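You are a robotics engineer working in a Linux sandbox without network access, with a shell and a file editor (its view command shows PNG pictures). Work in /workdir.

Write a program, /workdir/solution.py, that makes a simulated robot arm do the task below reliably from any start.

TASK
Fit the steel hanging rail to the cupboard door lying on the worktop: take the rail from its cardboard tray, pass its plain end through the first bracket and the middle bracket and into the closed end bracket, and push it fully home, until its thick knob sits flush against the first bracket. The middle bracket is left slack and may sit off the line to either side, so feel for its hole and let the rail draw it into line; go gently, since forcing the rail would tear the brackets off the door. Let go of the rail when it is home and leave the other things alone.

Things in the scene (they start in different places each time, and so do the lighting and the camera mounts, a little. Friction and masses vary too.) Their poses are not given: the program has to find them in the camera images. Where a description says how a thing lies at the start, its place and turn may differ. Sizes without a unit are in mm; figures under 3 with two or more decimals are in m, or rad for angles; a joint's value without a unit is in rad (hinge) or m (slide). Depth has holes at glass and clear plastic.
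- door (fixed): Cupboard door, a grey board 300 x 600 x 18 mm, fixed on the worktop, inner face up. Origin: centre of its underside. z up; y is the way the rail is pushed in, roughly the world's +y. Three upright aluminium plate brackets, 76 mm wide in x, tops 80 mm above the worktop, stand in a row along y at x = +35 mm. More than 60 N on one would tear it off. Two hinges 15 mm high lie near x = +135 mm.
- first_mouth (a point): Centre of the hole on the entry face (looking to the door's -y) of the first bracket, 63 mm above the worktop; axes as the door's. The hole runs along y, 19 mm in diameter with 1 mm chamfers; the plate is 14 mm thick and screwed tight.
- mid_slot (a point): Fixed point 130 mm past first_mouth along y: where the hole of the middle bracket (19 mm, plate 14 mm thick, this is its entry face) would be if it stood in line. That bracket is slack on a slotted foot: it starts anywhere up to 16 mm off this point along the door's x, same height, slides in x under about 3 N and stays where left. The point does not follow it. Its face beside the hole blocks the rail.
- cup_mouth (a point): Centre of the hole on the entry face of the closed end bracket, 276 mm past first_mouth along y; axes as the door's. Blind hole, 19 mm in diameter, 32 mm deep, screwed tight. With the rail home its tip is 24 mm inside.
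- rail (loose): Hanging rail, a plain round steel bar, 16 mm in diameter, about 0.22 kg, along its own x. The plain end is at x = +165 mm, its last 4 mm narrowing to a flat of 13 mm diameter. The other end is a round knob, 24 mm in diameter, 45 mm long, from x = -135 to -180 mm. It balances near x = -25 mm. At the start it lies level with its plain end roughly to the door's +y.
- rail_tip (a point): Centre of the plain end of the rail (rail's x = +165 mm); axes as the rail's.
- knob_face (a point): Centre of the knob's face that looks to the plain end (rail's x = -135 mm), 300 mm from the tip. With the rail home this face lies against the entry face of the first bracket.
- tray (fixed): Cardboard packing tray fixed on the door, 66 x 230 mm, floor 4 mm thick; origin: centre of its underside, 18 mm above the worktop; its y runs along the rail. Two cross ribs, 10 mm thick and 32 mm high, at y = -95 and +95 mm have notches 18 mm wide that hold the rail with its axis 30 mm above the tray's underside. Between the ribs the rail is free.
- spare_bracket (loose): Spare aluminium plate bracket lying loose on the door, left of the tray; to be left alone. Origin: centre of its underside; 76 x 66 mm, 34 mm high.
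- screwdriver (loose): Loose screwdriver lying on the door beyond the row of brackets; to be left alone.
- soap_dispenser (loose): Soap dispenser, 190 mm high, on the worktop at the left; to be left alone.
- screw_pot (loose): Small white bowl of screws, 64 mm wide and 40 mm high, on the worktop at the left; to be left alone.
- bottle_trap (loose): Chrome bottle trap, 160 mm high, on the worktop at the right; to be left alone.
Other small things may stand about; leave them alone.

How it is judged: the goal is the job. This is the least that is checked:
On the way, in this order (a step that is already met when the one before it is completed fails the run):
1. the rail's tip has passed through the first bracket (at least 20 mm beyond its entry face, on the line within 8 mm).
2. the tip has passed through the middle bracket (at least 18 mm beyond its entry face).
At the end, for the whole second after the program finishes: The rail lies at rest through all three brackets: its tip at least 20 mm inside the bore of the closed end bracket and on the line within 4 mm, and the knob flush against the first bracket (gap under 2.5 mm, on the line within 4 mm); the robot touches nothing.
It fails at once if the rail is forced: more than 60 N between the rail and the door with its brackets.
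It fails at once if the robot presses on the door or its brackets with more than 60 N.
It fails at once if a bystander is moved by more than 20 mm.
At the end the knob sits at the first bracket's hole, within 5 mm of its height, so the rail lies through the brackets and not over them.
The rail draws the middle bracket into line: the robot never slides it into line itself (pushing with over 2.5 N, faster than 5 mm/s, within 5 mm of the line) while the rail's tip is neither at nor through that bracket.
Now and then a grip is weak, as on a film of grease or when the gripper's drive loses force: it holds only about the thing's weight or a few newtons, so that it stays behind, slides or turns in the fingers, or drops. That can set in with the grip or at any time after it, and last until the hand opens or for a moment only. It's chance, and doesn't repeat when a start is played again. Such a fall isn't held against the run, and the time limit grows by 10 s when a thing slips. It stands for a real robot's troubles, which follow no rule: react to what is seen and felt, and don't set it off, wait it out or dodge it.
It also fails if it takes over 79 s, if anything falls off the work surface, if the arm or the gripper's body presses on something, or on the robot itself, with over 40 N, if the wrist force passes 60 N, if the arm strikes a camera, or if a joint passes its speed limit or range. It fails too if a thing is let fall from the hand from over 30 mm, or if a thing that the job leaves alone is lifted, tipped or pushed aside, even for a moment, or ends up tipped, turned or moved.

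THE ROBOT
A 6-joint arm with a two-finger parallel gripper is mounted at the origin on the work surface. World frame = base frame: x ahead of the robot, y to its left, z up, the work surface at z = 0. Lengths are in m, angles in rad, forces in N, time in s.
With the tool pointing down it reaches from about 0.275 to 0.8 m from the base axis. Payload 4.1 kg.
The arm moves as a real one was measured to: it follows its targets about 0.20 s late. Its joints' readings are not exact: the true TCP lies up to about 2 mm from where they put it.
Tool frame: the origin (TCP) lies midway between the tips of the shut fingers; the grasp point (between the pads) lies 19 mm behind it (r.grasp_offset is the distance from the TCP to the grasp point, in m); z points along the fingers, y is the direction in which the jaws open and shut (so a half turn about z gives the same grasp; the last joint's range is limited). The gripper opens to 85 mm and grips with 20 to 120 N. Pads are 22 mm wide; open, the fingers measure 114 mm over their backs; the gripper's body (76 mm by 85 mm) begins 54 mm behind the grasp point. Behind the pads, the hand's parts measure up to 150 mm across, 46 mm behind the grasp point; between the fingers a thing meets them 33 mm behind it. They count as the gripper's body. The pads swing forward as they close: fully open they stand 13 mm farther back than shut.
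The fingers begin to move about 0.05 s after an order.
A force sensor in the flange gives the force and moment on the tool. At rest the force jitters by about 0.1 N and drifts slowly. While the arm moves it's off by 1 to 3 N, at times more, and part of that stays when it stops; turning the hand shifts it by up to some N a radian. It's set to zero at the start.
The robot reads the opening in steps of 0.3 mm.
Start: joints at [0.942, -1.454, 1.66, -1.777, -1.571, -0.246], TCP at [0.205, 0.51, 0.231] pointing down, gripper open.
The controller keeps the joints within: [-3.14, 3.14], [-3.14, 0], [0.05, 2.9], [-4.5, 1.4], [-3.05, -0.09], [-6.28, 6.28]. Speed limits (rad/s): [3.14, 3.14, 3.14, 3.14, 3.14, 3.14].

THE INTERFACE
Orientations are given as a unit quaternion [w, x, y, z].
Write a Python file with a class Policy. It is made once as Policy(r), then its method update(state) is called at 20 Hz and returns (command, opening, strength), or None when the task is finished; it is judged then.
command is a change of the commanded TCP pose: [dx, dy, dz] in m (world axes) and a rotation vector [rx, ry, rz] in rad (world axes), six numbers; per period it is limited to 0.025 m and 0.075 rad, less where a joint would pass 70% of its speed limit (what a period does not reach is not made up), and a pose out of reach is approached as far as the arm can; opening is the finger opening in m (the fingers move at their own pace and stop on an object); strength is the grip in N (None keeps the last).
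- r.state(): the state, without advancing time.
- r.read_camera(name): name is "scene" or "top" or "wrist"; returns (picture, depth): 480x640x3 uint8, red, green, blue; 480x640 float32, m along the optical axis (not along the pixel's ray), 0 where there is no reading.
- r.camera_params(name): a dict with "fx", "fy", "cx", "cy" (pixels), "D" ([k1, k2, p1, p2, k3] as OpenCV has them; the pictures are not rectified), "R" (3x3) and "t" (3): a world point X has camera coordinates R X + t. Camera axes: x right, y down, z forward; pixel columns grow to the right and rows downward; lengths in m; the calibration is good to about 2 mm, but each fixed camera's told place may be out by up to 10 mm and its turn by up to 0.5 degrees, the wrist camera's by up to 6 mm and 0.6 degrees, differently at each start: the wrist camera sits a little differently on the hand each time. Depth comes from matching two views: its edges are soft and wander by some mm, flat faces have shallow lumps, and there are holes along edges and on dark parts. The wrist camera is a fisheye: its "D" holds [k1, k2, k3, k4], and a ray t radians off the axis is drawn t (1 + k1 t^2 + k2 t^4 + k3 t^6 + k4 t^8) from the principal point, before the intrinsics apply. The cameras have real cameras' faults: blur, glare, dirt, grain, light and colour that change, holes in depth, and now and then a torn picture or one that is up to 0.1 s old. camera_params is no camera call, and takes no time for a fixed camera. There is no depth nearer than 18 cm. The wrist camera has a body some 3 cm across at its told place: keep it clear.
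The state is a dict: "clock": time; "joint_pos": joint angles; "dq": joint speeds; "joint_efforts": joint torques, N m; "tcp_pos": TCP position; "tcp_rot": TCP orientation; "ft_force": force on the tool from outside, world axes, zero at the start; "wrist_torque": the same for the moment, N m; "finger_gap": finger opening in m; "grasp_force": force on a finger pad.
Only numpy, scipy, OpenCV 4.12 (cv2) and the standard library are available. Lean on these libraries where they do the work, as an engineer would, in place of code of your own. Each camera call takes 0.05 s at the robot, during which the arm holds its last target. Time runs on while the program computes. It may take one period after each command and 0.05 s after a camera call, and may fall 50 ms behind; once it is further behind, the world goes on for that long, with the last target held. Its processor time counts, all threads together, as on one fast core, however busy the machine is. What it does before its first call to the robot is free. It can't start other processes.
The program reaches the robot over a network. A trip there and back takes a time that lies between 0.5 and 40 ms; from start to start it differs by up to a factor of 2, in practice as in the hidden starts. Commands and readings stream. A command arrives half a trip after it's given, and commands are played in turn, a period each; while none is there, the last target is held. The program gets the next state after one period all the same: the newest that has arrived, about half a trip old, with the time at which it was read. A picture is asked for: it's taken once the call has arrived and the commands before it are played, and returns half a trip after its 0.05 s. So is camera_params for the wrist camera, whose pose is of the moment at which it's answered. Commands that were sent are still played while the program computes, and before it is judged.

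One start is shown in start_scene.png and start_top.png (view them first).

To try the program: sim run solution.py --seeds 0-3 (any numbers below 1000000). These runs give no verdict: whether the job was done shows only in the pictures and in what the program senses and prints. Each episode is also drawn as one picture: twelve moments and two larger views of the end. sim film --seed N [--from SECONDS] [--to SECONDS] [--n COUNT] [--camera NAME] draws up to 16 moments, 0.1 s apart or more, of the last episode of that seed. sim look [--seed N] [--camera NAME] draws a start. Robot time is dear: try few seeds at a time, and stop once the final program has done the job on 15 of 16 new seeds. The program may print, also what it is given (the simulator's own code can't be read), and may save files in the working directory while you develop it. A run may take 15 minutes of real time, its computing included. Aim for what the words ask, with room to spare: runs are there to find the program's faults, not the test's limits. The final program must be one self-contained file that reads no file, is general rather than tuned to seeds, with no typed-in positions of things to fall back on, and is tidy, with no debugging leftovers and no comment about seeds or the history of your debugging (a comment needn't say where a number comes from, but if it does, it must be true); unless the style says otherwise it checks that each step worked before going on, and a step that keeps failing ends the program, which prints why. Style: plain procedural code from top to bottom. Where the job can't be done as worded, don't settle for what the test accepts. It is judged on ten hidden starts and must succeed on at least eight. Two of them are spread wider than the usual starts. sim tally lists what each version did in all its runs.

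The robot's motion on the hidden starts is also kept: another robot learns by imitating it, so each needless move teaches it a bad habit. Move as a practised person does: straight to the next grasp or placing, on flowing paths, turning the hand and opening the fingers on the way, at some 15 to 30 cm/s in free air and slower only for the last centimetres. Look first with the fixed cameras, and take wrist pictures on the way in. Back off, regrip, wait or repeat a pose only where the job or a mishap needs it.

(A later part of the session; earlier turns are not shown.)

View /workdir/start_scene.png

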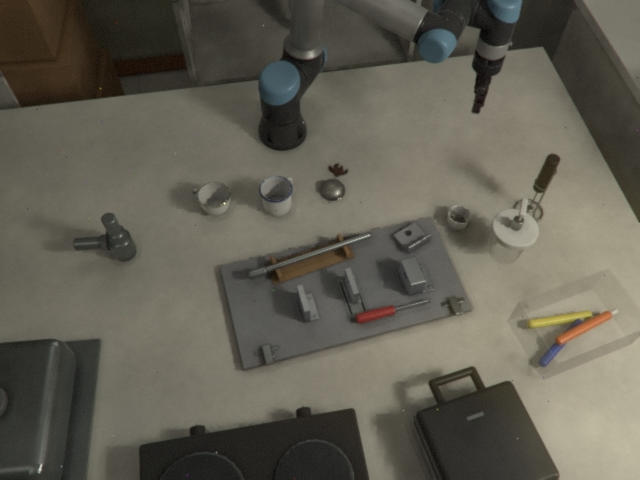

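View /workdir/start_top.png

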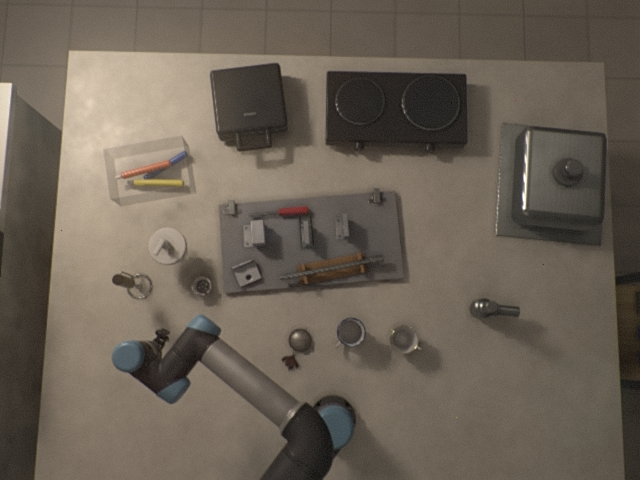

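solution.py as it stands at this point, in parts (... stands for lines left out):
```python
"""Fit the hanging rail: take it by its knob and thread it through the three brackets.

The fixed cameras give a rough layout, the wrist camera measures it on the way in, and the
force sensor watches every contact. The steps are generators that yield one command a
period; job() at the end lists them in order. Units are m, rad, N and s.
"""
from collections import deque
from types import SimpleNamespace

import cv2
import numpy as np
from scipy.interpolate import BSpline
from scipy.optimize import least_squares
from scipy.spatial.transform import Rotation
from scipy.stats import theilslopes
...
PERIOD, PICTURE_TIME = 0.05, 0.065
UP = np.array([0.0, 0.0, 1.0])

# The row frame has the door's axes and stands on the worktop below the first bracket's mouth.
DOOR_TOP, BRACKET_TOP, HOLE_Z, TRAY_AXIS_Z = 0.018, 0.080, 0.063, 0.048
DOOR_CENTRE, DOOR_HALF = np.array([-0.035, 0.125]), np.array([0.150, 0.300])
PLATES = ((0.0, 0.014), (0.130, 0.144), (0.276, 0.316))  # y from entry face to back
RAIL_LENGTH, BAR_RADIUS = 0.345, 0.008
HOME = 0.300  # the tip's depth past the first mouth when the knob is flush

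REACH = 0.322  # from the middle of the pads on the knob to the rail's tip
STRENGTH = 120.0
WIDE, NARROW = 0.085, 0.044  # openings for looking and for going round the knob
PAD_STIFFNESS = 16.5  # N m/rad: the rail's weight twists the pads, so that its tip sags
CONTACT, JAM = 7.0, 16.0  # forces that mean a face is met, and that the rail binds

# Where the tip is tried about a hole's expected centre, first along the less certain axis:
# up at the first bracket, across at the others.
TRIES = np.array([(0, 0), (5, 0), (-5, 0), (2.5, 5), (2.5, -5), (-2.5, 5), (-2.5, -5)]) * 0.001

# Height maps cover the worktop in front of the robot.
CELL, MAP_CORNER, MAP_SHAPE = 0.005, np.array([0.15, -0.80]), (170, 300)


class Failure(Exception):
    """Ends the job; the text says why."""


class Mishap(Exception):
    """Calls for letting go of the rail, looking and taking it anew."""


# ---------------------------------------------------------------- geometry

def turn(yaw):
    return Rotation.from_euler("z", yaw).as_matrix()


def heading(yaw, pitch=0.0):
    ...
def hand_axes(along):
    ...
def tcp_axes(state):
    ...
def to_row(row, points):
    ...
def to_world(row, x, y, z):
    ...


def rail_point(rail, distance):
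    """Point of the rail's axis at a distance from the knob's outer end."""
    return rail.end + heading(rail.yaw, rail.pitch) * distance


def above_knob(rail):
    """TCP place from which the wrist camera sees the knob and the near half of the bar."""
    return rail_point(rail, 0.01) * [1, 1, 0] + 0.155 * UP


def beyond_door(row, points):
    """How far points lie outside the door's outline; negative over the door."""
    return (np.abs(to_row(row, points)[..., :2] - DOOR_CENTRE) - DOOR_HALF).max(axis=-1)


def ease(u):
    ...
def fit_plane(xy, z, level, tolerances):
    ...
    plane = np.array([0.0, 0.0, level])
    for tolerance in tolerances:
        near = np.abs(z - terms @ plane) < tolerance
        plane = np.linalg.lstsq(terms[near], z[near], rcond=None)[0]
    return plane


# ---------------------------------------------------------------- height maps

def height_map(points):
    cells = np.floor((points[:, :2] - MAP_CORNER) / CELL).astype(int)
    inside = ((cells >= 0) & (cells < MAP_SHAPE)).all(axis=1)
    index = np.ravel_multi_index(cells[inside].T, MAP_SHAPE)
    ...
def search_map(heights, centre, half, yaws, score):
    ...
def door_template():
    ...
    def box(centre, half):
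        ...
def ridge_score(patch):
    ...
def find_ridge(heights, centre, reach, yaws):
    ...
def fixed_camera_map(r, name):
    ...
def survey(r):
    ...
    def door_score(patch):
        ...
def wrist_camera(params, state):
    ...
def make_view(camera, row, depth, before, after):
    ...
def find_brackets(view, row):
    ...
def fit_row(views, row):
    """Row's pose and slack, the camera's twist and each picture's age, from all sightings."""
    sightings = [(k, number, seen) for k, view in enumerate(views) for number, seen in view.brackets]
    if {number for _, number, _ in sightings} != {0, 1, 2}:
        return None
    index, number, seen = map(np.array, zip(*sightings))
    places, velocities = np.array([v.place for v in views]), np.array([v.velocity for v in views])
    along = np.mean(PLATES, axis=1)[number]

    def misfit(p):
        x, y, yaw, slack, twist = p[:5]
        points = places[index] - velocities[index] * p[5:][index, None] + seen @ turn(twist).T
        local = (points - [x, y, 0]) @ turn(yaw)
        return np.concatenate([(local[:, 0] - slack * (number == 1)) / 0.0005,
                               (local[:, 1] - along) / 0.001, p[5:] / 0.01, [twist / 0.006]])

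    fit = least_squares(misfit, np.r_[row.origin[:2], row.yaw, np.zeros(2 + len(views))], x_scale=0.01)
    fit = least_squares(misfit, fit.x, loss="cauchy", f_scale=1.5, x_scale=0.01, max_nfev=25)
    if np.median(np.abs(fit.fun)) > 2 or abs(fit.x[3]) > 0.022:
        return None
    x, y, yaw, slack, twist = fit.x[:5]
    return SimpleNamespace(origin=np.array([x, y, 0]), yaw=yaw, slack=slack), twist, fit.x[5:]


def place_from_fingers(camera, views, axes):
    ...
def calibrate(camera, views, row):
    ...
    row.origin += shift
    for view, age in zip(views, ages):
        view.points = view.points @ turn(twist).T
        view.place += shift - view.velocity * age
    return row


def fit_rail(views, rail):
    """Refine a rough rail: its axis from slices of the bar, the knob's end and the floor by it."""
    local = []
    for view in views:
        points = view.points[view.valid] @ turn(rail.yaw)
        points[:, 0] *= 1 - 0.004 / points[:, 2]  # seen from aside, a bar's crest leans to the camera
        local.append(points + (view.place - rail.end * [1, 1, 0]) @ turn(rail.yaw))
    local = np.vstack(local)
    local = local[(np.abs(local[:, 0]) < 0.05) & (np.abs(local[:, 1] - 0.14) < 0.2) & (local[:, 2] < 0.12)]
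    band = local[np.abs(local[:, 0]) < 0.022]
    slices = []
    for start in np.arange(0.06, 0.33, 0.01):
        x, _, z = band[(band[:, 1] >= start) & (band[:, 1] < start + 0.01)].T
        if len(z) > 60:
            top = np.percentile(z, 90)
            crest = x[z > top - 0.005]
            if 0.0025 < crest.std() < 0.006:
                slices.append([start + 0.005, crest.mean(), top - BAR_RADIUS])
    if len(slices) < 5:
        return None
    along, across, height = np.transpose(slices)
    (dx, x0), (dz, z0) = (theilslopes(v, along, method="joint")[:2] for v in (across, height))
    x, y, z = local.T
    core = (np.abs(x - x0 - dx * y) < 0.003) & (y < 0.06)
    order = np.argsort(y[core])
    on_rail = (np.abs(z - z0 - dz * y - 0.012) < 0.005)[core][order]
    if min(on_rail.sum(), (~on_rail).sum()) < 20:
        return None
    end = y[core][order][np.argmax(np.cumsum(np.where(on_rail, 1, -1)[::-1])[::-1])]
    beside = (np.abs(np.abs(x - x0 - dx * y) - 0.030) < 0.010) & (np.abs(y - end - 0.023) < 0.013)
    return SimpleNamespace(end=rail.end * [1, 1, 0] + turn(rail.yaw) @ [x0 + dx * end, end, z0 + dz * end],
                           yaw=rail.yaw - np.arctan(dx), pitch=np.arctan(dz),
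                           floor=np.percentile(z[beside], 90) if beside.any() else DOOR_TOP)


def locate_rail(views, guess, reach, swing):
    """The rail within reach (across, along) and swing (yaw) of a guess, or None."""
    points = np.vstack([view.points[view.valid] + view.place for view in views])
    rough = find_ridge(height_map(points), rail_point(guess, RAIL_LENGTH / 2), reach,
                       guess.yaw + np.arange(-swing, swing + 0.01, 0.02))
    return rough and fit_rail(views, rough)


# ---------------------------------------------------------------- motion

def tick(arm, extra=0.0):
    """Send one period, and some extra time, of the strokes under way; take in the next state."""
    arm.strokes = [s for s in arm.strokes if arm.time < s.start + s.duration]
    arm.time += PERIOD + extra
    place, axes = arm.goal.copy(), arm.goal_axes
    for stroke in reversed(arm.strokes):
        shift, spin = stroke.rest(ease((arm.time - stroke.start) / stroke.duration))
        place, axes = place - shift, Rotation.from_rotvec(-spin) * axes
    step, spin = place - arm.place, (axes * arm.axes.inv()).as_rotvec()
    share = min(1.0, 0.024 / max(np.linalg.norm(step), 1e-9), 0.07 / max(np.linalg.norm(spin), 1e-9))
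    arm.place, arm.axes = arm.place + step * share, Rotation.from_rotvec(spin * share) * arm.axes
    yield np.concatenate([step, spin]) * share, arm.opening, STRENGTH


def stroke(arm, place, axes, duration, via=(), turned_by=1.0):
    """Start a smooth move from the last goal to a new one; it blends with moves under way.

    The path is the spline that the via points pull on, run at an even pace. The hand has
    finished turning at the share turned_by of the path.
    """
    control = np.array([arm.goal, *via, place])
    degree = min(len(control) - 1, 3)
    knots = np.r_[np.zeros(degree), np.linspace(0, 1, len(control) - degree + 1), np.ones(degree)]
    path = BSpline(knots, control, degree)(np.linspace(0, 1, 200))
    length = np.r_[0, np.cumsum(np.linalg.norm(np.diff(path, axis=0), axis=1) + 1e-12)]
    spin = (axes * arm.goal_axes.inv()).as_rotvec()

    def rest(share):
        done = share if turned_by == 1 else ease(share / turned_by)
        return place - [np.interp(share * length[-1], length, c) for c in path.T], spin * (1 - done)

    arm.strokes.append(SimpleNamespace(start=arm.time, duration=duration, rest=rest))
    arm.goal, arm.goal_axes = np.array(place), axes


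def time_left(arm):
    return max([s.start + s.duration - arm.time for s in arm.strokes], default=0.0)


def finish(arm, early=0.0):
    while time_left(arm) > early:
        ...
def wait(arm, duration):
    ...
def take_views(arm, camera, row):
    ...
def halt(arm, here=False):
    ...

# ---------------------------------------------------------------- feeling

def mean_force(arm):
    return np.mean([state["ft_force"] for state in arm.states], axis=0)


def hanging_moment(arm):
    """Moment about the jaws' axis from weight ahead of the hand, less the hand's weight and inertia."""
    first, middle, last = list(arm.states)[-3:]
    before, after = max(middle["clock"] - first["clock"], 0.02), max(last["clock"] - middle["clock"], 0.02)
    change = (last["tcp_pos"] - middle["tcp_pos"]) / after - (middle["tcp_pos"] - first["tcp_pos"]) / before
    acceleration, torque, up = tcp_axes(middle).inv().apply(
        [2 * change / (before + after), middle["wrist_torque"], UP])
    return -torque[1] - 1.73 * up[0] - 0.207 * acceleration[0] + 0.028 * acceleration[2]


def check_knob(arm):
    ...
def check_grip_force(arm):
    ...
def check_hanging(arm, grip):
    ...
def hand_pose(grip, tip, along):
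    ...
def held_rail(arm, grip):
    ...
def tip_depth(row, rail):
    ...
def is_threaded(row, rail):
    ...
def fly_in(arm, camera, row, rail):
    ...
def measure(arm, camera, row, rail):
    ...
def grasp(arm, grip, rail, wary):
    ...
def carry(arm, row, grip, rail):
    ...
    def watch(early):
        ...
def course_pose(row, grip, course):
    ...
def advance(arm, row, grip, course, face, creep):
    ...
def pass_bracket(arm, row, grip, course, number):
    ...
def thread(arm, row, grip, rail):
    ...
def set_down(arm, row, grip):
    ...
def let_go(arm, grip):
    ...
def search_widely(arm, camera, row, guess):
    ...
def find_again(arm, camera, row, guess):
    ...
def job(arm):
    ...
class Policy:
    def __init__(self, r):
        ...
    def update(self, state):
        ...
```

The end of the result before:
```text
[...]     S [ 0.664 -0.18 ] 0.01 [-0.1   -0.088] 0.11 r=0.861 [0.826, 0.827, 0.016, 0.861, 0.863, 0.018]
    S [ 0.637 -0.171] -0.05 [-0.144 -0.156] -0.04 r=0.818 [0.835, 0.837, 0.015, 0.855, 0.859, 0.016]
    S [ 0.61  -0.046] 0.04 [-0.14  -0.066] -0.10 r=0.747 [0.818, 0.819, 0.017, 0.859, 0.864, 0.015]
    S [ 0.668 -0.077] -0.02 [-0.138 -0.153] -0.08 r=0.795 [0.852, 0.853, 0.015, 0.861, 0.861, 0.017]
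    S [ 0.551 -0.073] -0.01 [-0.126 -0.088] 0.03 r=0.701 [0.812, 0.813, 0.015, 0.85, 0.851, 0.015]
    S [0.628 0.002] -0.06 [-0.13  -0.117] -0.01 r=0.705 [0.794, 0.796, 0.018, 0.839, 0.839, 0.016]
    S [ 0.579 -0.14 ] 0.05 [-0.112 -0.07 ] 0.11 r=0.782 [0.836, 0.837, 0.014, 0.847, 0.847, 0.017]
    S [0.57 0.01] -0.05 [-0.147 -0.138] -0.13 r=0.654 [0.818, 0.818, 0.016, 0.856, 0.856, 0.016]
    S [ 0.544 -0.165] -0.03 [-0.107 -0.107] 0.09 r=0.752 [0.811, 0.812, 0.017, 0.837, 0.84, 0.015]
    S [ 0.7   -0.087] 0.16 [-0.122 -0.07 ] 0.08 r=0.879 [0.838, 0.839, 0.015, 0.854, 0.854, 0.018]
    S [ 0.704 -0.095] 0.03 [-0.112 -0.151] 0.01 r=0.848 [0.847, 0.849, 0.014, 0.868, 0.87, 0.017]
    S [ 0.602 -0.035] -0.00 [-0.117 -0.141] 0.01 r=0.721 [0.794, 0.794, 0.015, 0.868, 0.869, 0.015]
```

```bash
cd /workdir; cat solution.py > sv.py; cat >> sv.py <<'E'
def job(arm):
    row,rail=survey(arm.r)
    global MAP_CORNER
    H=fixed_camera_map(arm.r,'top')
    im=cv2.resize(cv2.applyColorMap(np.clip(H/.1*255,0,255).astype(np.uint8),cv2.COLORMAP_TURBO),None,fx=2,fy=2)
    px=lambda p:(int((p[1]-MAP_CORNER[1])/CELL*2),int((p[0]-MAP_CORNER[0])/CELL*2))
    for x,y in((0,-.36),(-.06,-.355)):
        cv2.polylines(im,[np.array([px(to_world(row,x+a,y+b,0)) for a,b in((-.06,-.04),(.06,-.04),(.06,.04),(-.06,.04))])],True,(255,255,255))
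    cv2.imwrite('data/h_%.0f.png'%(row.origin[1]*-1e4),im)
    return;yield
E
rm -f data/h_*; for s in 11 20 22 25 27 28 29 36 37; do sim run sv.py --seeds $s >/dev/null; done; python3 -c "
import cv2,glob,numpy as np
I=[cv2.imread(f) for f in sorted(glob.glob('data/h_*'))];cv2.imwrite('pics/a.png',np.vstack([np.hstack(I[i:i+3]) for i in(0,3,6)]))"; sim look --seed 27 --camera scene
```

View /workdir/pics/a.png

```text
picture: /workdir/pics/look_1.png
```

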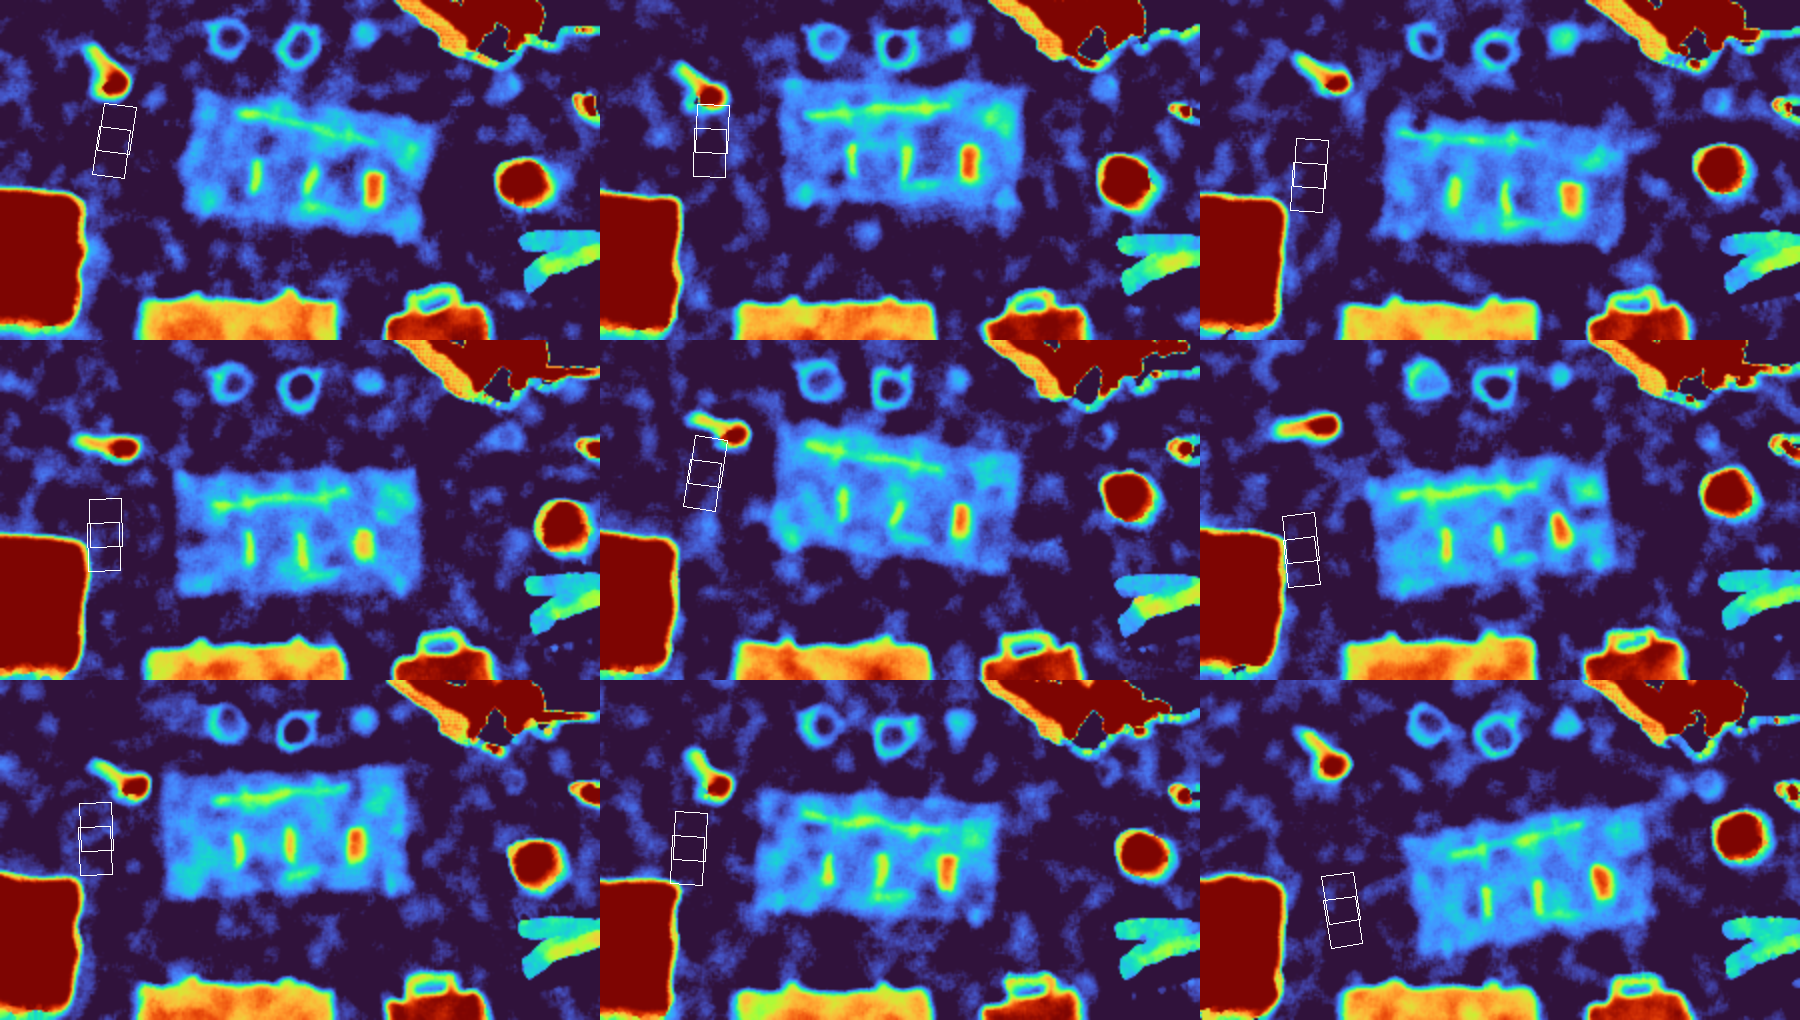

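```bash
cd /workdir; cp dev.py dev_knob.py; python3 - <<'E'
s=open('dev.py').read()
def rep(a,b):
    global s
    assert a in s,a
    s=s.replace(a,b)
def between(a,b,new):
    global s
    i=s.index(a);j=s.index(b,i) if b else len(s);s=s[:i]+new+s[j:]
between('"""Fit the hanging','from collections','''"""Fit the hanging rail to the cupboard door.

The rail is carried at its balance point, which keeps the hand over the door and within reach,
and fed through the first two brackets. The hand then slides back to the knob, draws the middle
bracket into line with the rail and pushes it home.

The fixed cameras give a rough layout, the wrist camera measures it on the way in, and the
force sensor watches every contact. The steps are generators that yield one command a period;
job() at the end lists them in order. Units are m, rad, N and s.
"""
''')
between('RAIL_LENGTH, BAR_RADIUS','CONTACT, JAM','''RAIL_LENGTH, RAIL_WEIGHT, BAR_RADIUS, KNOB_RADIUS = 0.345, 2.2, 0.008, 0.012
HOME = 0.300  # the tip's depth past the first mouth when the knob is flush
BORNE = 0.158  # a depth at which two brackets bear the rail

# Places to hold the rail, as distances from its tip, best first.
BALANCE, KNOB = 0.190, 0.322
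HOLDS = (BALANCE, 0.205, 0.220, 0.235, 0.250, 0.265, 0.280, KNOB)
STRENGTH, WIDE = 120.0, 0.085
PAD_STIFFNESS = 16.5  # N m/rad: held off its balance, the rail twists the pads and its tip sags
''')
between('def above_knob','def beyond_door','''def above(rail, distance, height):
    return rail_point(rail, distance) * [1, 1, 0] + height * UP


''')
between('def fit_rail','# ------------------------------------------------------'+'---------- motion','''def fit_rail(views, rail, by_tip=False):
    """Refine a rough rail: its axis from slices of the bar, its place along it from one end."""
    local = []
    for view in views:
        points = view.points[view.valid] @ turn(rail.yaw)
        points[:, 0] *= 1 - 0.004 / points[:, 2]  # seen from aside, a bar's crest leans to the camera
        points += (view.place - rail.end * [1, 1, 0]) @ turn(rail.yaw)
        local.append(points[(np.abs(points[:, 0]) < 0.05) & (points[:, 2] < 0.13)])
    local = np.vstack(local)
    band = local[np.abs(local[:, 0]) < 0.022]
    slices = []
    for start in np.arange(0.06, 0.33, 0.01):
        x, _, z = band[(band[:, 1] >= start) & (band[:, 1] < start + 0.01)].T
        if len(z) > 40:
            top = np.percentile(z, 90)
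            crest = x[z > top - 0.005]
            if 0.0025 < crest.std() < 0.006:
                slices.append([start + 0.005, crest.mean(), top - BAR_RADIUS])
    if len(slices) < 5:
        return None
    along, across, height = np.transpose(slices)
    (dx, x0), (dz, z0) = (theilslopes(v, along, method="joint")[:2] for v in (across, height))
    #DBG print('rail slices',len(slices),np.std(across-x0-dx*along),np.std(height-z0-dz*along))
    x, y, z = local.T
    aside, rise = np.abs(x - x0 - dx * y), z - z0 - dz * y

    outward, radius = (y - RAIL_LENGTH, BAR_RADIUS) if by_tip else (-y, KNOB_RADIUS)
    core = np.flatnonzero((aside < 0.003) & (np.abs(outward) < 0.06))
    core = core[np.argsort(outward[core])]
    on_rail = np.abs(rise[core] - radius) < 0.004
    if min(on_rail.sum(), (~on_rail).sum()) < 15:
        return None
    last = y[core[np.argmax(np.cumsum(np.where(on_rail, 1, -1)))]]
    length = 1 / np.hypot(1, dz)  # of a unit of rail, seen from above
    end = last + radius * dz * length - by_tip * RAIL_LENGTH * length

    floors = {}  # the height of what lies where the fingers would come down
    for hold in HOLDS:
        under = ((np.abs(aside - radius_at(hold) - 0.017) < 0.011)
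                 & (np.abs(y - end - (RAIL_LENGTH - hold) * length) < 0.017))
        floors[hold] = np.percentile(z[under], 95) if under.sum() > 20 else DOOR_TOP
    return SimpleNamespace(end=rail.end * [1, 1, 0] + turn(rail.yaw) @ [x0 + dx * end, end, z0 + dz * end],
                           yaw=rail.yaw - np.arctan(dx), pitch=np.arctan(dz), floors=floors)


def locate_rail(views, guess, reach, swing, by_tip=False):
    """The rail within reach (across, along) and swing (yaw) of a guess, or None."""
    if not views:
        return None
    points = np.vstack([view.points[view.valid][::2] + view.place for view in views])
    rough = find_ridge(height_map(points), rail_point(guess, RAIL_LENGTH / 2), reach,
                       guess.yaw + np.arange(-swing, swing + 0.01, 0.02))
    return rough and fit_rail(views, rough, by_tip)


''')
rep('def beyond_door','''def radius_at(hold):
    return KNOB_RADIUS if hold == KNOB else BAR_RADIUS


def beyond_door''')
between('def stroke','def time_left','''def stroke(arm, pose, duration=0.0, via=(), speed=np.inf):
    """Start a smooth move from the last goal to a pose (place, axes); it blends with others.

    The path is the spline that the via poses pull on. It takes the duration, plus the time
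    for its length at the given speed.
    """
    place, axes = pose
    control = np.array([np.r_[place - p, (axes * a.inv()).as_rotvec()]
                        for p, a in [(arm.goal, arm.goal_axes), *via, pose]])
    degree = min(len(control) - 1, 3)
    knots = np.r_[np.zeros(degree), np.linspace(0, 1, len(control) - degree + 1), np.ones(degree)]
    rest = BSpline(knots, control, degree)(np.linspace(0, 1, 200))
    steps = np.linalg.norm(np.diff(rest, axis=0) * [1, 1, 1, 0.1, 0.1, 0.1], axis=1)
    length = np.r_[0, np.cumsum(steps + 1e-12)]
    arm.strokes.append(SimpleNamespace(start=arm.time, duration=duration + length[-1] / speed,
                                       shares=length / length[-1], rest=rest))
    arm.goal, arm.goal_axes = np.array(place), axes


''')
rep('''    for stroke in reversed(arm.strokes):
        shift, spin = stroke.rest(ease((arm.time - stroke.start) / stroke.duration))
        place, axes = place - shift, Rotation.from_rotvec(-spin) * axes
''','''    for move in reversed(arm.strokes):
        share = ease((arm.time - move.start) / move.duration)
        rest = np.array([np.interp(share, move.shares, column) for column in move.rest.T])
        place, axes = place - rest[:3], Rotation.from_rotvec(-rest[3:]) * axes
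''')
between('def hanging_moment',None,'''def jaw_moment(arm):
    """Moment about the jaws' axis from the rail, less the hand's own weight and inertia."""
    first, middle, last = list(arm.states)[-3:]
    before, after = max(middle["clock"] - first["clock"], 0.02), max(last["clock"] - middle["clock"], 0.02)
    change = (last["tcp_pos"] - middle["tcp_pos"]) / after - (middle["tcp_pos"] - first["tcp_pos"]) / before
    acceleration, torque, up = tcp_axes(middle).inv().apply(
        [2 * change / (before + after), middle["wrist_torque"], UP])
    return -torque[1] - 1.73 * up[0] - 0.207 * acceleration[0]


def extra_moment(arm, grip):
    """What the jaws' moment has beyond that of the rail hanging free."""
    return jaw_moment(arm) - grip.tare_moment - grip.moment


def check_gap(arm, grip):
    if not -0.007 < arm.state["finger_gap"] - 2 * radius_at(grip.hold) < 0.002:
        raise Mishap("the rail is not between the fingers as it should be")


def check_grip_force(arm):
    if arm.state["grasp_force"] < 0.6 * STRENGTH:
        raise Mishap("the grip has lost its force")


def check_jam(arm, tare):
    if np.linalg.norm(arm.state["ft_force"] - tare) > JAM:
        halt(arm, here=True)
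        raise Mishap("the rail binds")


def check_hanging(arm, grip):
    """A rail that hangs free loads the hand steadily, unless it turns or drags on something."""
    check_grip_force(arm)
    if abs(extra_moment(arm, grip)) > 0.15:
        raise Mishap("the rail has shifted in the fingers")


def hand_pose(grip, tip, along):
    """TCP place and axes that put the held rail's tip at tip, pointing along."""
    axes = hand_axes(along) * Rotation.from_rotvec([0, grip.moment / PAD_STIFFNESS, 0])
    return tip - along * grip.hold + axes.apply([0, 0, grip.bite]), axes


def held_rail(arm, grip):
    """Where the rail is if it has kept its place in the hand."""
    axes = tcp_axes(arm.state) * Rotation.from_rotvec([0, -grip.moment / PAD_STIFFNESS, 0])
    along = axes.apply([1.0, 0, 0])
    return SimpleNamespace(end=arm.state["tcp_pos"] - axes.apply([RAIL_LENGTH - grip.hold, 0, grip.bite]),
                           yaw=np.arctan2(-along[0], along[1]), pitch=np.arcsin(along[2]))


def tip_depth(row, rail):
    return to_row(row, rail_point(rail, RAIL_LENGTH))[1]


def is_threaded(row, rail):
    """Whether the rail lies in the first bracket's hole."""
    depth = tip_depth(row, rail)
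    x, _, z = to_row(row, rail_point(rail, RAIL_LENGTH - depth + 0.007))
    return depth > -0.002 and np.hypot(x, z - HOLE_Z) < 0.008


# ---------------------------------------------------------------- steps: finding

def fly_in(arm, camera, row, rail):
    """Sweep along the row to above the rail's balance point, taking pictures on the way."""
    axes = hand_axes(heading(rail.yaw))
    via = [(to_world(row, *point), axes) for point in FLIGHT]
    stroke(arm, (above(rail, RAIL_LENGTH - BALANCE - 0.02, 0.18), axes), via=via, speed=0.2)
    views = []
    while time_left(arm) > 0:
        x, y, _ = to_row(row, arm.state["tcp_pos"])
        if x > -0.25 and y < 0.39:
            break
        yield from tick(arm)
    while time_left(arm) > 0.2:
        yield from wait(arm, 0.05)
        yield from tick(arm, PICTURE_TIME / 2)  # the hand keeps its pace across the camera's pause
        views += take_views(arm, camera, row)
        yield from tick(arm, PICTURE_TIME / 2)
    return views


def measure(arm, camera, row, rail):
    """Exact row and rail from the flight in, which is flown again if a bracket was missed."""
    for _ in range(3):
        views = yield from fly_in(arm, camera, row, rail)
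        exact = calibrate(camera, views, row)
        if exact:
            yield from tick(arm)
            rail.end, rail.yaw = to_world(exact, *to_row(row, rail.end)), rail.yaw + exact.yaw - row.yaw
            return exact, (locate_rail(views[-6:], rail, (0.04, 0.0), 0.16, by_tip=True)
                           or (yield from find_again(arm, camera, exact, rail)))
        stroke(arm, (to_world(row, *FLIGHT[0]), arm.goal_axes), 2.0)
        yield from finish(arm)
    raise Failure("the wrist camera does not show all three brackets")


def find_again(arm, camera, row, guess):
    """The rail, seen twice in the same place from high above it; updates the row's slack."""
    earlier, shifts = [], iter((-0.1, 0.1, -0.2, 0.0))
    distance = RAIL_LENGTH - BALANCE
    for _ in range(12):
        place = above(guess, distance, 0.27)
        if np.linalg.norm(place - arm.goal) > 0.04:
            rise = (np.append(arm.goal[:2], place[2]), arm.goal_axes)
            stroke(arm, (place, hand_axes(heading(guess.yaw))), 0.3, [rise], speed=0.25)
            yield from finish(arm, early=0.4)
            arm.opening = WIDE
            yield from finish(arm)
        yield from wait(arm, 0.2)
        views = take_views(arm, camera, row)
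        rail = locate_rail(views, guess, (0.2, 0.15), 0.7)
        if rail and earlier and np.linalg.norm(rail.end - guess.end) < 0.004:
            break
        shift = 0.0 if rail else next(shifts, None)
        if shift is None:
            raise Failure("the rail is nowhere to be seen")
        earlier, guess, distance = views if rail else [], rail or guess, RAIL_LENGTH - BALANCE + shift
    else:
        raise Failure("the rail does not lie still")
    views += earlier
    rail = fit_rail(views, rail) or rail
    past_middle = tip_depth(row, rail) - np.mean(PLATES[1])
    middles = [view.place + seen for view in views for number, seen in view.brackets if number == 1]
    if is_threaded(row, rail) and past_middle > 0:
        middles = [rail_point(rail, RAIL_LENGTH - past_middle)]
    if middles:
        row.slack = to_row(row, np.mean(middles, axis=0))[0]
    #DBG print('again',to_row(row,rail.end),rail.yaw-row.yaw,rail.pitch,tip_depth(row,rail),is_threaded(row,rail),row.slack)
    return rail


def seen_home(arm, camera, row, held):
    """Rise from the knob and see whether the rail lies home."""
    stroke(arm, (above(held, 0.02, 0.155), arm.goal_axes), 0.8)
    yield from finish(arm, early=0.3)
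    arm.opening = WIDE
    yield from finish(arm)
    for _ in range(3):
        yield from wait(arm, 0.15)
        views = take_views(arm, camera, row)
        rail = views and fit_rail(views, held)
        #DBG print('final',rail and (tip_depth(row,rail),tip_depth(row,held),to_row(row,rail_point(rail,.05)),rail.yaw-row.yaw,rail.pitch))
        if rail and is_threaded(row, rail) and tip_depth(row, rail) > HOME - 0.004:
            return True
    return False


# ---------------------------------------------------------------- steps: taking hold

def aim_grip(arm, grip, rail, hold, bite):
    """Set the grip up for a place on the rail; returns the hand's pose for it."""
    grip.hold, grip.bite, grip.moment, grip.closed = hold, bite, 0.0, False
    grip.place, axes = hand_pose(grip, rail_point(rail, RAIL_LENGTH), heading(rail.yaw, rail.pitch))
    grip.tare_force = mean_force(arm)
    arm.opening = 2 * radius_at(hold) + 0.02
    return grip.place, axes


def close_on_arrival(arm, grip):
    deadline = arm.time + time_left(arm) + 1.5
    while np.linalg.norm(arm.state["tcp_pos"] - grip.place) > 0.002:
        if np.linalg.norm(arm.state["ft_force"] - grip.tare_force) > 10 or arm.time > deadline:
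            halt(arm, here=True)
            raise Mishap("the fingers did not get round the rail")
        yield from tick(arm)
    arm.opening, grip.closed = 0.0, True
    yield from wait(arm, 0.1)
    grip.tare_force, grip.tare_moment = arm.state["ft_force"], jaw_moment(arm)
    yield from wait(arm, 0.2)
    check_gap(arm, grip)
    grip.moment = RAIL_WEIGHT * (grip.hold - BALANCE)


def grasp(arm, row, grip, rail):
    """Come down on the best place that has room for the fingers, in line with the rail."""
    borne = is_threaded(row, rail) and tip_depth(row, rail) > PLATES[1][1]
    for hold in (KNOB,) if borne else HOLDS:
        room = rail_point(rail, RAIL_LENGTH - hold)[2] - rail.floors[hold] - 0.003 - 0.011 * abs(rail.pitch)
        if room > 0.004:
            break
    else:
        raise Failure("there is no room for the fingers beside the rail")
    place, axes = aim_grip(arm, grip, rail, hold, min(room, 0.014))
    #DBG print('hold',hold,'room %.4f'%room)
    if room < 0.014:  # the fingertips come close to what the rail lies on
        stroke(arm, (place + 0.02 * UP, axes), 0.3, [(place + 0.08 * UP, axes)], speed=0.22)
        yield from finish(arm, early=0.3)
        stroke(arm, (place, axes), 0.9)
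    else:
        stroke(arm, (place, axes), 0.3, [(place + 0.07 * UP, axes)], speed=0.22)
    yield from close_on_arrival(arm, grip)


def shift_to_knob(arm, row, grip, course):
    """Feed the rail on until two brackets bear it, then slide the open hand back to the knob."""
    course.depth = max(course.depth, BORNE)
    stroke(arm, course_pose(row, grip, course), 0.4)
    for _ in range(11):
        yield from tick(arm)
        check_gap(arm, grip)
        check_jam(arm, course.tare)
    rail = held_rail(arm, grip)
    # Let go, the rail tips back by the play in the two holes.
    rail.end, rail.pitch = rail.end - 0.005 * UP, rail.pitch + 0.02
    pose = aim_grip(arm, grip, rail, KNOB, 0.014)
    yield from wait(arm, 0.1)
    stroke(arm, pose, 0.9)
    yield from close_on_arrival(arm, grip)
    course.speed, course.tare = 0.0, grip.tare_force
    stroke(arm, course_pose(row, grip, course), 0.4)


# ---------------------------------------------------------------- steps: moving the rail

def carry(arm, row, grip, rail):
    """Lift the rail and draw its tip back round the first bracket; returns the tip's depth.

    The rail is turned on the way, so that the knob keeps to the row's line, clear of what
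    stands beside the door.
    """
    middle, level = rail_point(rail, RAIL_LENGTH - grip.hold), heading(rail.yaw)
    x, y, z = to_row(row, rail_point(rail, RAIL_LENGTH))
    height = max(0.072 if x < -0.05 or y < -0.005 else 0.105, z + 0.012, rail.end[2] + 0.012)
    way = [(0.6 * x - 0.026, 0.6 * y, height, 0.13), (-0.066, 0.0, height, 0.13),
           (-0.058, -0.028, height, 0.13)] if y > -0.005 else []
    way += [(0.0, -0.022, HOLE_Z, 0.0), (0.0, -0.009, HOLE_Z, 0.0)]

    def pose(x, y, z, yaw):
        return hand_pose(grip, to_world(row, x, y, z), heading(row.yaw + yaw))

    def watch(early):
        while time_left(arm) > early:
            yield from tick(arm)
            check_gap(arm, grip)
            check_jam(arm, grip.tare_force)
            held = held_rail(arm, grip)
            if extras or (held.end[2] > rail.end[2] + 0.007 and rail_point(held, RAIL_LENGTH)[2] > z + 0.007):
                check_hanging(arm, grip)
                extras.append(extra_moment(arm, grip))

    extras = []
    stroke(arm, hand_pose(grip, [*middle[:2], height] + level * grip.hold, level), 0.25, speed=0.13)
    yield from watch(0.25)
    stroke(arm, pose(*way[-1]), 0.6, [pose(*point) for point in way[:-1]], speed=0.2)
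    yield from watch(0.6)
    grip.moment += np.median(extras or [0.0])
    stroke(arm, pose(*way[-1]), 0.4)
    yield from watch(0.05)
    return way[-1][1]


def course_pose(row, grip, course):
    """Hand pose for the course's depth, with the rail pivoting in the first hole.

    The tip swings over to the middle bracket's hole and, once through, draws that bracket
    back: a little past the line, to make up for the play in the holes and the pads.
    """
    out, back, ready = ease((course.depth - np.array([0.012, BORNE, 0.238])) / [0.1, 0.075, 0.028])
    aim = row.slack * out * (1 - back) - np.clip(row.slack, -0.004, 0.004) * back * (1 - ready)
    along = turn(row.yaw) @ [aim / PLATES[1][0] + course.swing[0], 1, course.swing[1]]
    along /= np.linalg.norm(along)
    pivot = to_world(row, course.give[0], 0.007, HOLE_Z + course.give[1])
    return hand_pose(grip, pivot + along * (course.depth - 0.007), along)


def line_up(arm, row, grip, course, rail):
    """Bring a rail that already lies in the first hole back onto its course."""
    course.depth = min(tip_depth(row, rail), HOME - 0.003)
    for face, _ in PLATES:
        if abs(course.depth - face) < 0.006:
            course.depth = face - 0.007
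    if abs(row.slack) > 0.002 and course.depth < PLATES[2][0]:
        course.depth = min(course.depth, 0.235)  # the middle bracket has yet to be drawn in
    stroke(arm, course_pose(row, grip, course), 0.3, speed=0.06)
    while time_left(arm) > 0:
        yield from tick(arm)
        check_jam(arm, course.tare)


def advance(arm, row, grip, course, face, creep):
    """Feed the rail on, creeping at the given face. True once past it, False if stopped by it."""
    while True:
        yield from tick(arm)
        depth = tip_depth(row, held_rail(arm, grip))
        check_gap(arm, grip)
        if depth > BORNE:  # here a weak grip can safely be renewed
            check_grip_force(arm)
        across, ahead, up = (arm.state["ft_force"] - course.tare) @ turn(row.yaw)
        if -ahead > CONTACT and depth > face - 0.007:
            halt(arm, here=True)
            return False
        check_jam(arm, course.tare)
        if depth > face + 0.006:
            return True
        sideways = np.array([across, up])
        course.give += 2e-5 * (sideways - np.clip(sideways, -4, 4))
        to_go = max(face - 0.004 - course.depth, 0)
        course.speed = min(course.speed + 0.6 * PERIOD, np.sqrt(creep ** 2 + 0.6 * to_go), 0.16)
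        course.depth += min(course.speed * PERIOD, max(to_go, creep * PERIOD))
        if course.depth > face + 0.025:
            raise Failure("the arm cannot follow the rail's line")
        if to_go > 0.03:
            course.swing *= 0.85
        arm.goal, arm.goal_axes = course_pose(row, grip, course)


def pass_bracket(arm, row, grip, course, number):
    """Feed the tip into a bracket; if it meets the face, feel round for the hole."""
    face = PLATES[number][0]
    if course.depth > face:
        return
    for attempt, offset in enumerate(TRIES if number else TRIES[:, ::-1]):
        if attempt:
            course.give, course.swing = (course.give, offset / face) if number else (offset.copy(), course.swing)
            stroke(arm, course_pose(row, grip, course), 0.25)
            yield from finish(arm)
        if (yield from advance(arm, row, grip, course, face, 0.02)):
            if number < 2 and extra_moment(arm, grip) > 0.6:
                raise Mishap("the fingers slide along the rail")
            if number == 1:
                row.slack, course.swing[0] = row.slack + offset[0], 0.0
            return
        course.depth, course.speed = tip_depth(row, held_rail(arm, grip)) - 0.005, 0.0
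        stroke(arm, course_pose(row, grip, course), 0.2)
        yield from finish(arm)
    raise Mishap(f"the tip does not find the hole of bracket {number + 1}")


def fit(arm, row, grip, rail):
    """Take the rail from wherever it lies through the brackets and push it home."""
    yield from grasp(arm, row, grip, rail)
    course = SimpleNamespace(depth=0.0, speed=0.0, swing=np.zeros(2), give=np.zeros(2), tare=grip.tare_force)
    if is_threaded(row, rail):
        yield from line_up(arm, row, grip, course, rail)
    else:
        course.depth = yield from carry(arm, row, grip, rail)
        course.tare = mean_force(arm)
    yield from pass_bracket(arm, row, grip, course, 0)
    yield from pass_bracket(arm, row, grip, course, 1)
    if grip.hold != KNOB:
        yield from shift_to_knob(arm, row, grip, course)
    yield from pass_bracket(arm, row, grip, course, 2)
    if (yield from advance(arm, row, grip, course, HOME, 0.012)):
        raise Mishap("the knob did not meet the first bracket")


def set_down(arm, row, grip):
    """If the rail is still held, lower it until it is borne by something else."""
    halt(arm)
    yield from wait(arm, 0.2)
    rail = held_rail(arm, grip)
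    depth = tip_depth(row, rail) if is_threaded(row, rail) else 0.0
    if not grip.closed or depth > BORNE - 0.005:
        return
    lowest = 0.005 + (DOOR_TOP if beyond_door(row, arm.goal) < 0.03 else 0)
    if np.linalg.norm((arm.goal - grip.place)[:2]) < 0.06:
        lowest = max(lowest, grip.place[2])
    if depth > 0.005:  # tilted further, the rail would wedge in the hole
        tilt = np.sqrt(max(0.17 ** 2 - (rail.yaw - row.yaw) ** 2, 0))
        lowest = max(lowest, HOLE_Z - grip.bite - tilt * (grip.hold - depth))
    while arm.goal[2] > lowest:
        if (arm.state["finger_gap"] < 0.008 or arm.state["grasp_force"] < 0.5
                or (arm.state["ft_force"] - grip.tare_force)[2] > 3):
            halt(arm, here=True)
            return
        if arm.opening == 0 and abs(extra_moment(arm, grip)) > grip.moment + 0.15:
            arm.opening = arm.state["finger_gap"] + 0.003  # one end is down: let the rail pivot
        arm.goal = arm.goal - 0.03 * PERIOD * UP
        yield from tick(arm)
    yield from wait(arm, 0.15)


def let_go(arm, grip):
    """Open round the rail; returns where it was held."""
    held = held_rail(arm, grip)
    arm.opening = 2 * radius_at(grip.hold) + 0.02
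    yield from wait(arm, 0.15)
    return held


def job(arm):
    camera = wrist_camera(arm.r.camera_params("wrist"), arm.state)
    row, rail = survey(arm.r)
    row, rail = yield from measure(arm, camera, row, rail)
    grip = SimpleNamespace()
    for _ in range(5):
        try:
            yield from fit(arm, row, grip, rail)
        except Mishap as mishap:
            print(f"At {arm.state['clock']:.1f} s {mishap}.")
            yield from set_down(arm, row, grip)
            held = yield from let_go(arm, grip)
        else:
            held = yield from let_go(arm, grip)
            if (yield from seen_home(arm, camera, row, held)):
                print("The rail is home.")
                return
            print("The rail felt home, but does not look it.")
        rail = yield from find_again(arm, camera, row, held)
    raise Failure("the rail is not home after five tries")


'''+s[s.index('class Policy'):])
rep("# Height maps cover","# The flight in is drawn towards these points of the row frame.\nFLIGHT = ((-0.05, 0.38, 0.24), (0.015, 0.20, 0.225), (-0.02, 0.07, 0.21))\n\n# Height maps cover")
s=s.replace("    fit = least_squares","    best = least_squares").replace("fit.x","best.x").replace("fit.fun","best.fun")
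open('dev.py','w').write(s)
E
cat > off.py <<'E'
import pickle
exec(open('dev.py').read())
d,a,log,pics=pickle.load(open('data/fly3.pkl','rb'));cam=wrist_camera(pics[0][2],pics[0][3])
mask=cv2.dilate((np.mean([p[1][1]==0 for p in pics[1:9]],0)>.6).astype(np.uint8),np.ones((27,27)));mask[:240]=0
def sim(arm,g):
    buf=[(arm.place.copy(),arm.axes)]*2;p,ax=arm.place.copy(),arm.axes;t=0;out=[]
    for c in g:
        buf.append((arm.place.copy(),arm.axes));tp,ta=buf.pop(0);p=p+(tp-p)*.39;ax=Rotation.from_rotvec((ta*ax.inv()).as_rotvec()*.39)*ax;t+=.05
        arm.state=dict(tcp_pos=p,tcp_rot=np.roll(ax.as_quat(),1),clock=t,ft_force=np.zeros(3),finger_gap=.012,grasp_force=118);out.append(arm.state)
    return out
def mk(p,ax): return SimpleNamespace(time=0.,strokes=[],place=p,axes=ax,goal=p,goal_axes=ax,opening=0,state=dict(tcp_pos=p,tcp_rot=np.roll(ax.as_quat(),1),clock=0))
def take_views(arm,c,row):
    ax=tcp_axes(arm.state).as_matrix();v=[]
    for n,(f,b) in enumerate(PLATES):
        P=np.array([to_world(row,x+DX,y+DY,.08) for x in np.linspace(-.038,.038,5) for y in(f,b)]);X=(P-arm.state['tcp_pos']-ax@c.place)@ax@c.axes
        u=cv2.fisheye.distortPoints((X[:,:2]/X[:,2:])[None],c.matrix,c.distortion)[0].astype(int)
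        if (u>2).all() and (u<[637,477]).all() and X[:,2].min()>.185 and not mask[u[:,1],u[:,0]].any():v.append(str(n))
    return [''.join(v) or '-']
for o,yaw in(((.54,.05),-.15),((.7,-.22),.15),((.54,-.22),0),((.72,.08),.2)):
  row=SimpleNamespace(origin=np.r_[o,0],yaw=yaw)
  for e,ry in(((-.15,-.05),-.12),((-.11,-.05),.1),((-.13,-.15),0)):
   for DX,DY in((0,0),(.015,-.015)):
    rail=SimpleNamespace(end=to_world(row,*e,.048),yaw=yaw+ry,pitch=0.);arm=mk(pics[0][3]['tcp_pos'],tcp_axes(pics[0][3]));V=[]
    def g(): V.extend((yield from fly_in(arm,cam,row,rail)))
    out=sim(arm,g());print(o,e,DX,len(out),' '.join(V))
check_hanging=lambda *a:None;extra_moment=lambda *a:0
row=SimpleNamespace(origin=np.zeros(3),yaw=0.)
for e,ry in(((-.15,-.05),-.13),((-.10,-.05),.11),((-.13,-.15),0),((-.115,-.1),-.06)):
    rail=SimpleNamespace(end=to_world(row,*e,.048),yaw=ry,pitch=0.);grip=SimpleNamespace(hold=.19,bite=.014,moment=0.,tare_force=np.zeros(3))
    arm=mk(*hand_pose(grip,rail_point(rail,.345),heading(ry)));out=sim(arm,carry(arm,row,grip,rail));cl=[];kn=[]
    for st in out:
        h=held_rail(SimpleNamespace(state=st),grip);P=np.array([rail_point(h,s) for s in np.linspace(0,.345,200)]);kn.append(h.end)
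        side=np.array([np.cos(h.yaw),np.sin(h.yaw),0]);P=np.vstack([P+side*.008,P-side*.008])
        cl.append([np.linalg.norm(np.maximum(np.abs(P[:,:2]-c)-hf,0),axis=1).min() for c,hf in(((0,.007),(.038,.007)),((0,.137),(.054,.007)))])
    kn=np.array(kn);print(len(out),'clear',np.round(np.min(cl,0),4),'knob ymin %.3f'%kn[:,1].min(),'x at -.26,-.30,-.34',[round(kn[np.argmax(kn[:,1]<y),0],3) for y in(-.26,-.3,-.34)],'tip',np.round(rail_point(h,.345),4))
E
python3 off.py
```

```text
(0.54, 0.05) (-0.15, -0.05) 0 55 2 2 2 2 2 12 1 1 1 1
(0.54, 0.05) (-0.15, -0.05) 0.015 55 2 2 - 2 2 2 1 1 1 1
(0.54, 0.05) (-0.11, -0.05) 0 55 2 - - 2 12 12 01 1 1 1
(0.54, 0.05) (-0.11, -0.05) 0.015 55 2 2 - 2 2 12 1 1 1 1
(0.54, 0.05) (-0.13, -0.15) 0 59 2 2 - 2 12 12 01 1 1 01 01
(0.54, 0.05) (-0.13, -0.15) 0.015 59 2 2 - 2 2 2 1 1 1 01 01
(0.7, -0.22) (-0.15, -0.05) 0 80 - 2 2 12 1 1 1 1 1
(0.7, -0.22) (-0.15, -0.05) 0.015 80 - 2 2 2 1 1 1 1 1
(0.7, -0.22) (-0.11, -0.05) 0 80 - 2 12 12 01 01 1 1 1
(0.7, -0.22) (-0.11, -0.05) 0.015 80 - 2 12 12 12 1 1 1 1
(0.7, -0.22) (-0.13, -0.15) 0 84 - 2 12 12 01 1 1 01 01 0
(0.7, -0.22) (-0.13, -0.15) 0.015 84 - 2 2 2 1 1 1 1 01 01
(0.54, -0.22) (-0.15, -0.05) 0 70 - 2 2 12 1 1 1 1
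(0.54, -0.22) (-0.15, -0.05) 0.015 70 - 2 2 2 1 1 1 1
(0.54, -0.22) (-0.11, -0.05) 0 70 - 2 12 12 01 01 1 1
(0.54, -0.22) (-0.11, -0.05) 0.015 70 - - 12 12 12 1 1 1
(0.54, -0.22) (-0.13, -0.15) 0 74 - 2 12 12 01 1 1 01 01
(0.54, -0.22) (-0.13, -0.15) 0.015 74 - 2 2 2 1 1 1 1 01
(0.72, 0.08) (-0.15, -0.05) 0 64 - 2 2 2 12 1 1 1 1
(0.72, 0.08) (-0.15, -0.05) 0.015 64 - - 2 2 12 1 1 1 1
(0.72, 0.08) (-0.11, -0.05) 0 62 - 2 12 12 12 01 1 1
(0.72, 0.08) (-0.11, -0.05) 0.015 62 - - 2 12 12 1 1 1
(0.72, 0.08) (-0.13, -0.15) 0 68 - 2 2 12 12 01 1 01 01 0
(0.72, 0.08) (-0.13, -0.15) 0.015 68 - - 2 2 2 1 1 1 01 01
53 clear [0.0136 0.021 ] knob ymin -0.364 x at -.26,-.30,-.34 [np.float64(-0.033), np.float64(-0.026), np.float64(-0.019)] tip [-0.0058 -0.0144  0.0639]
52 clear [0.014  0.0347] knob ymin -0.364 x at -.26,-.30,-.34 [np.float64(-0.041), np.float64(-0.031), np.float64(-0.019)] tip [-0.0069 -0.015   0.064 ]
43 clear [0.0142 0.0439] knob ymin -0.364 x at -.26,-.30,-.34 [np.float64(-0.049), np.float64(-0.034), np.float64(-0.022)] tip [-0.0088 -0.0159  0.0643]
47 clear [0.0137 0.0186] knob ymin -0.364 x at -.26,-.30,-.34 [np.float64(-0.032), np.float64(-0.025), np.float64(-0.019)] tip [-0.0081 -0.0156  0.0642]
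```

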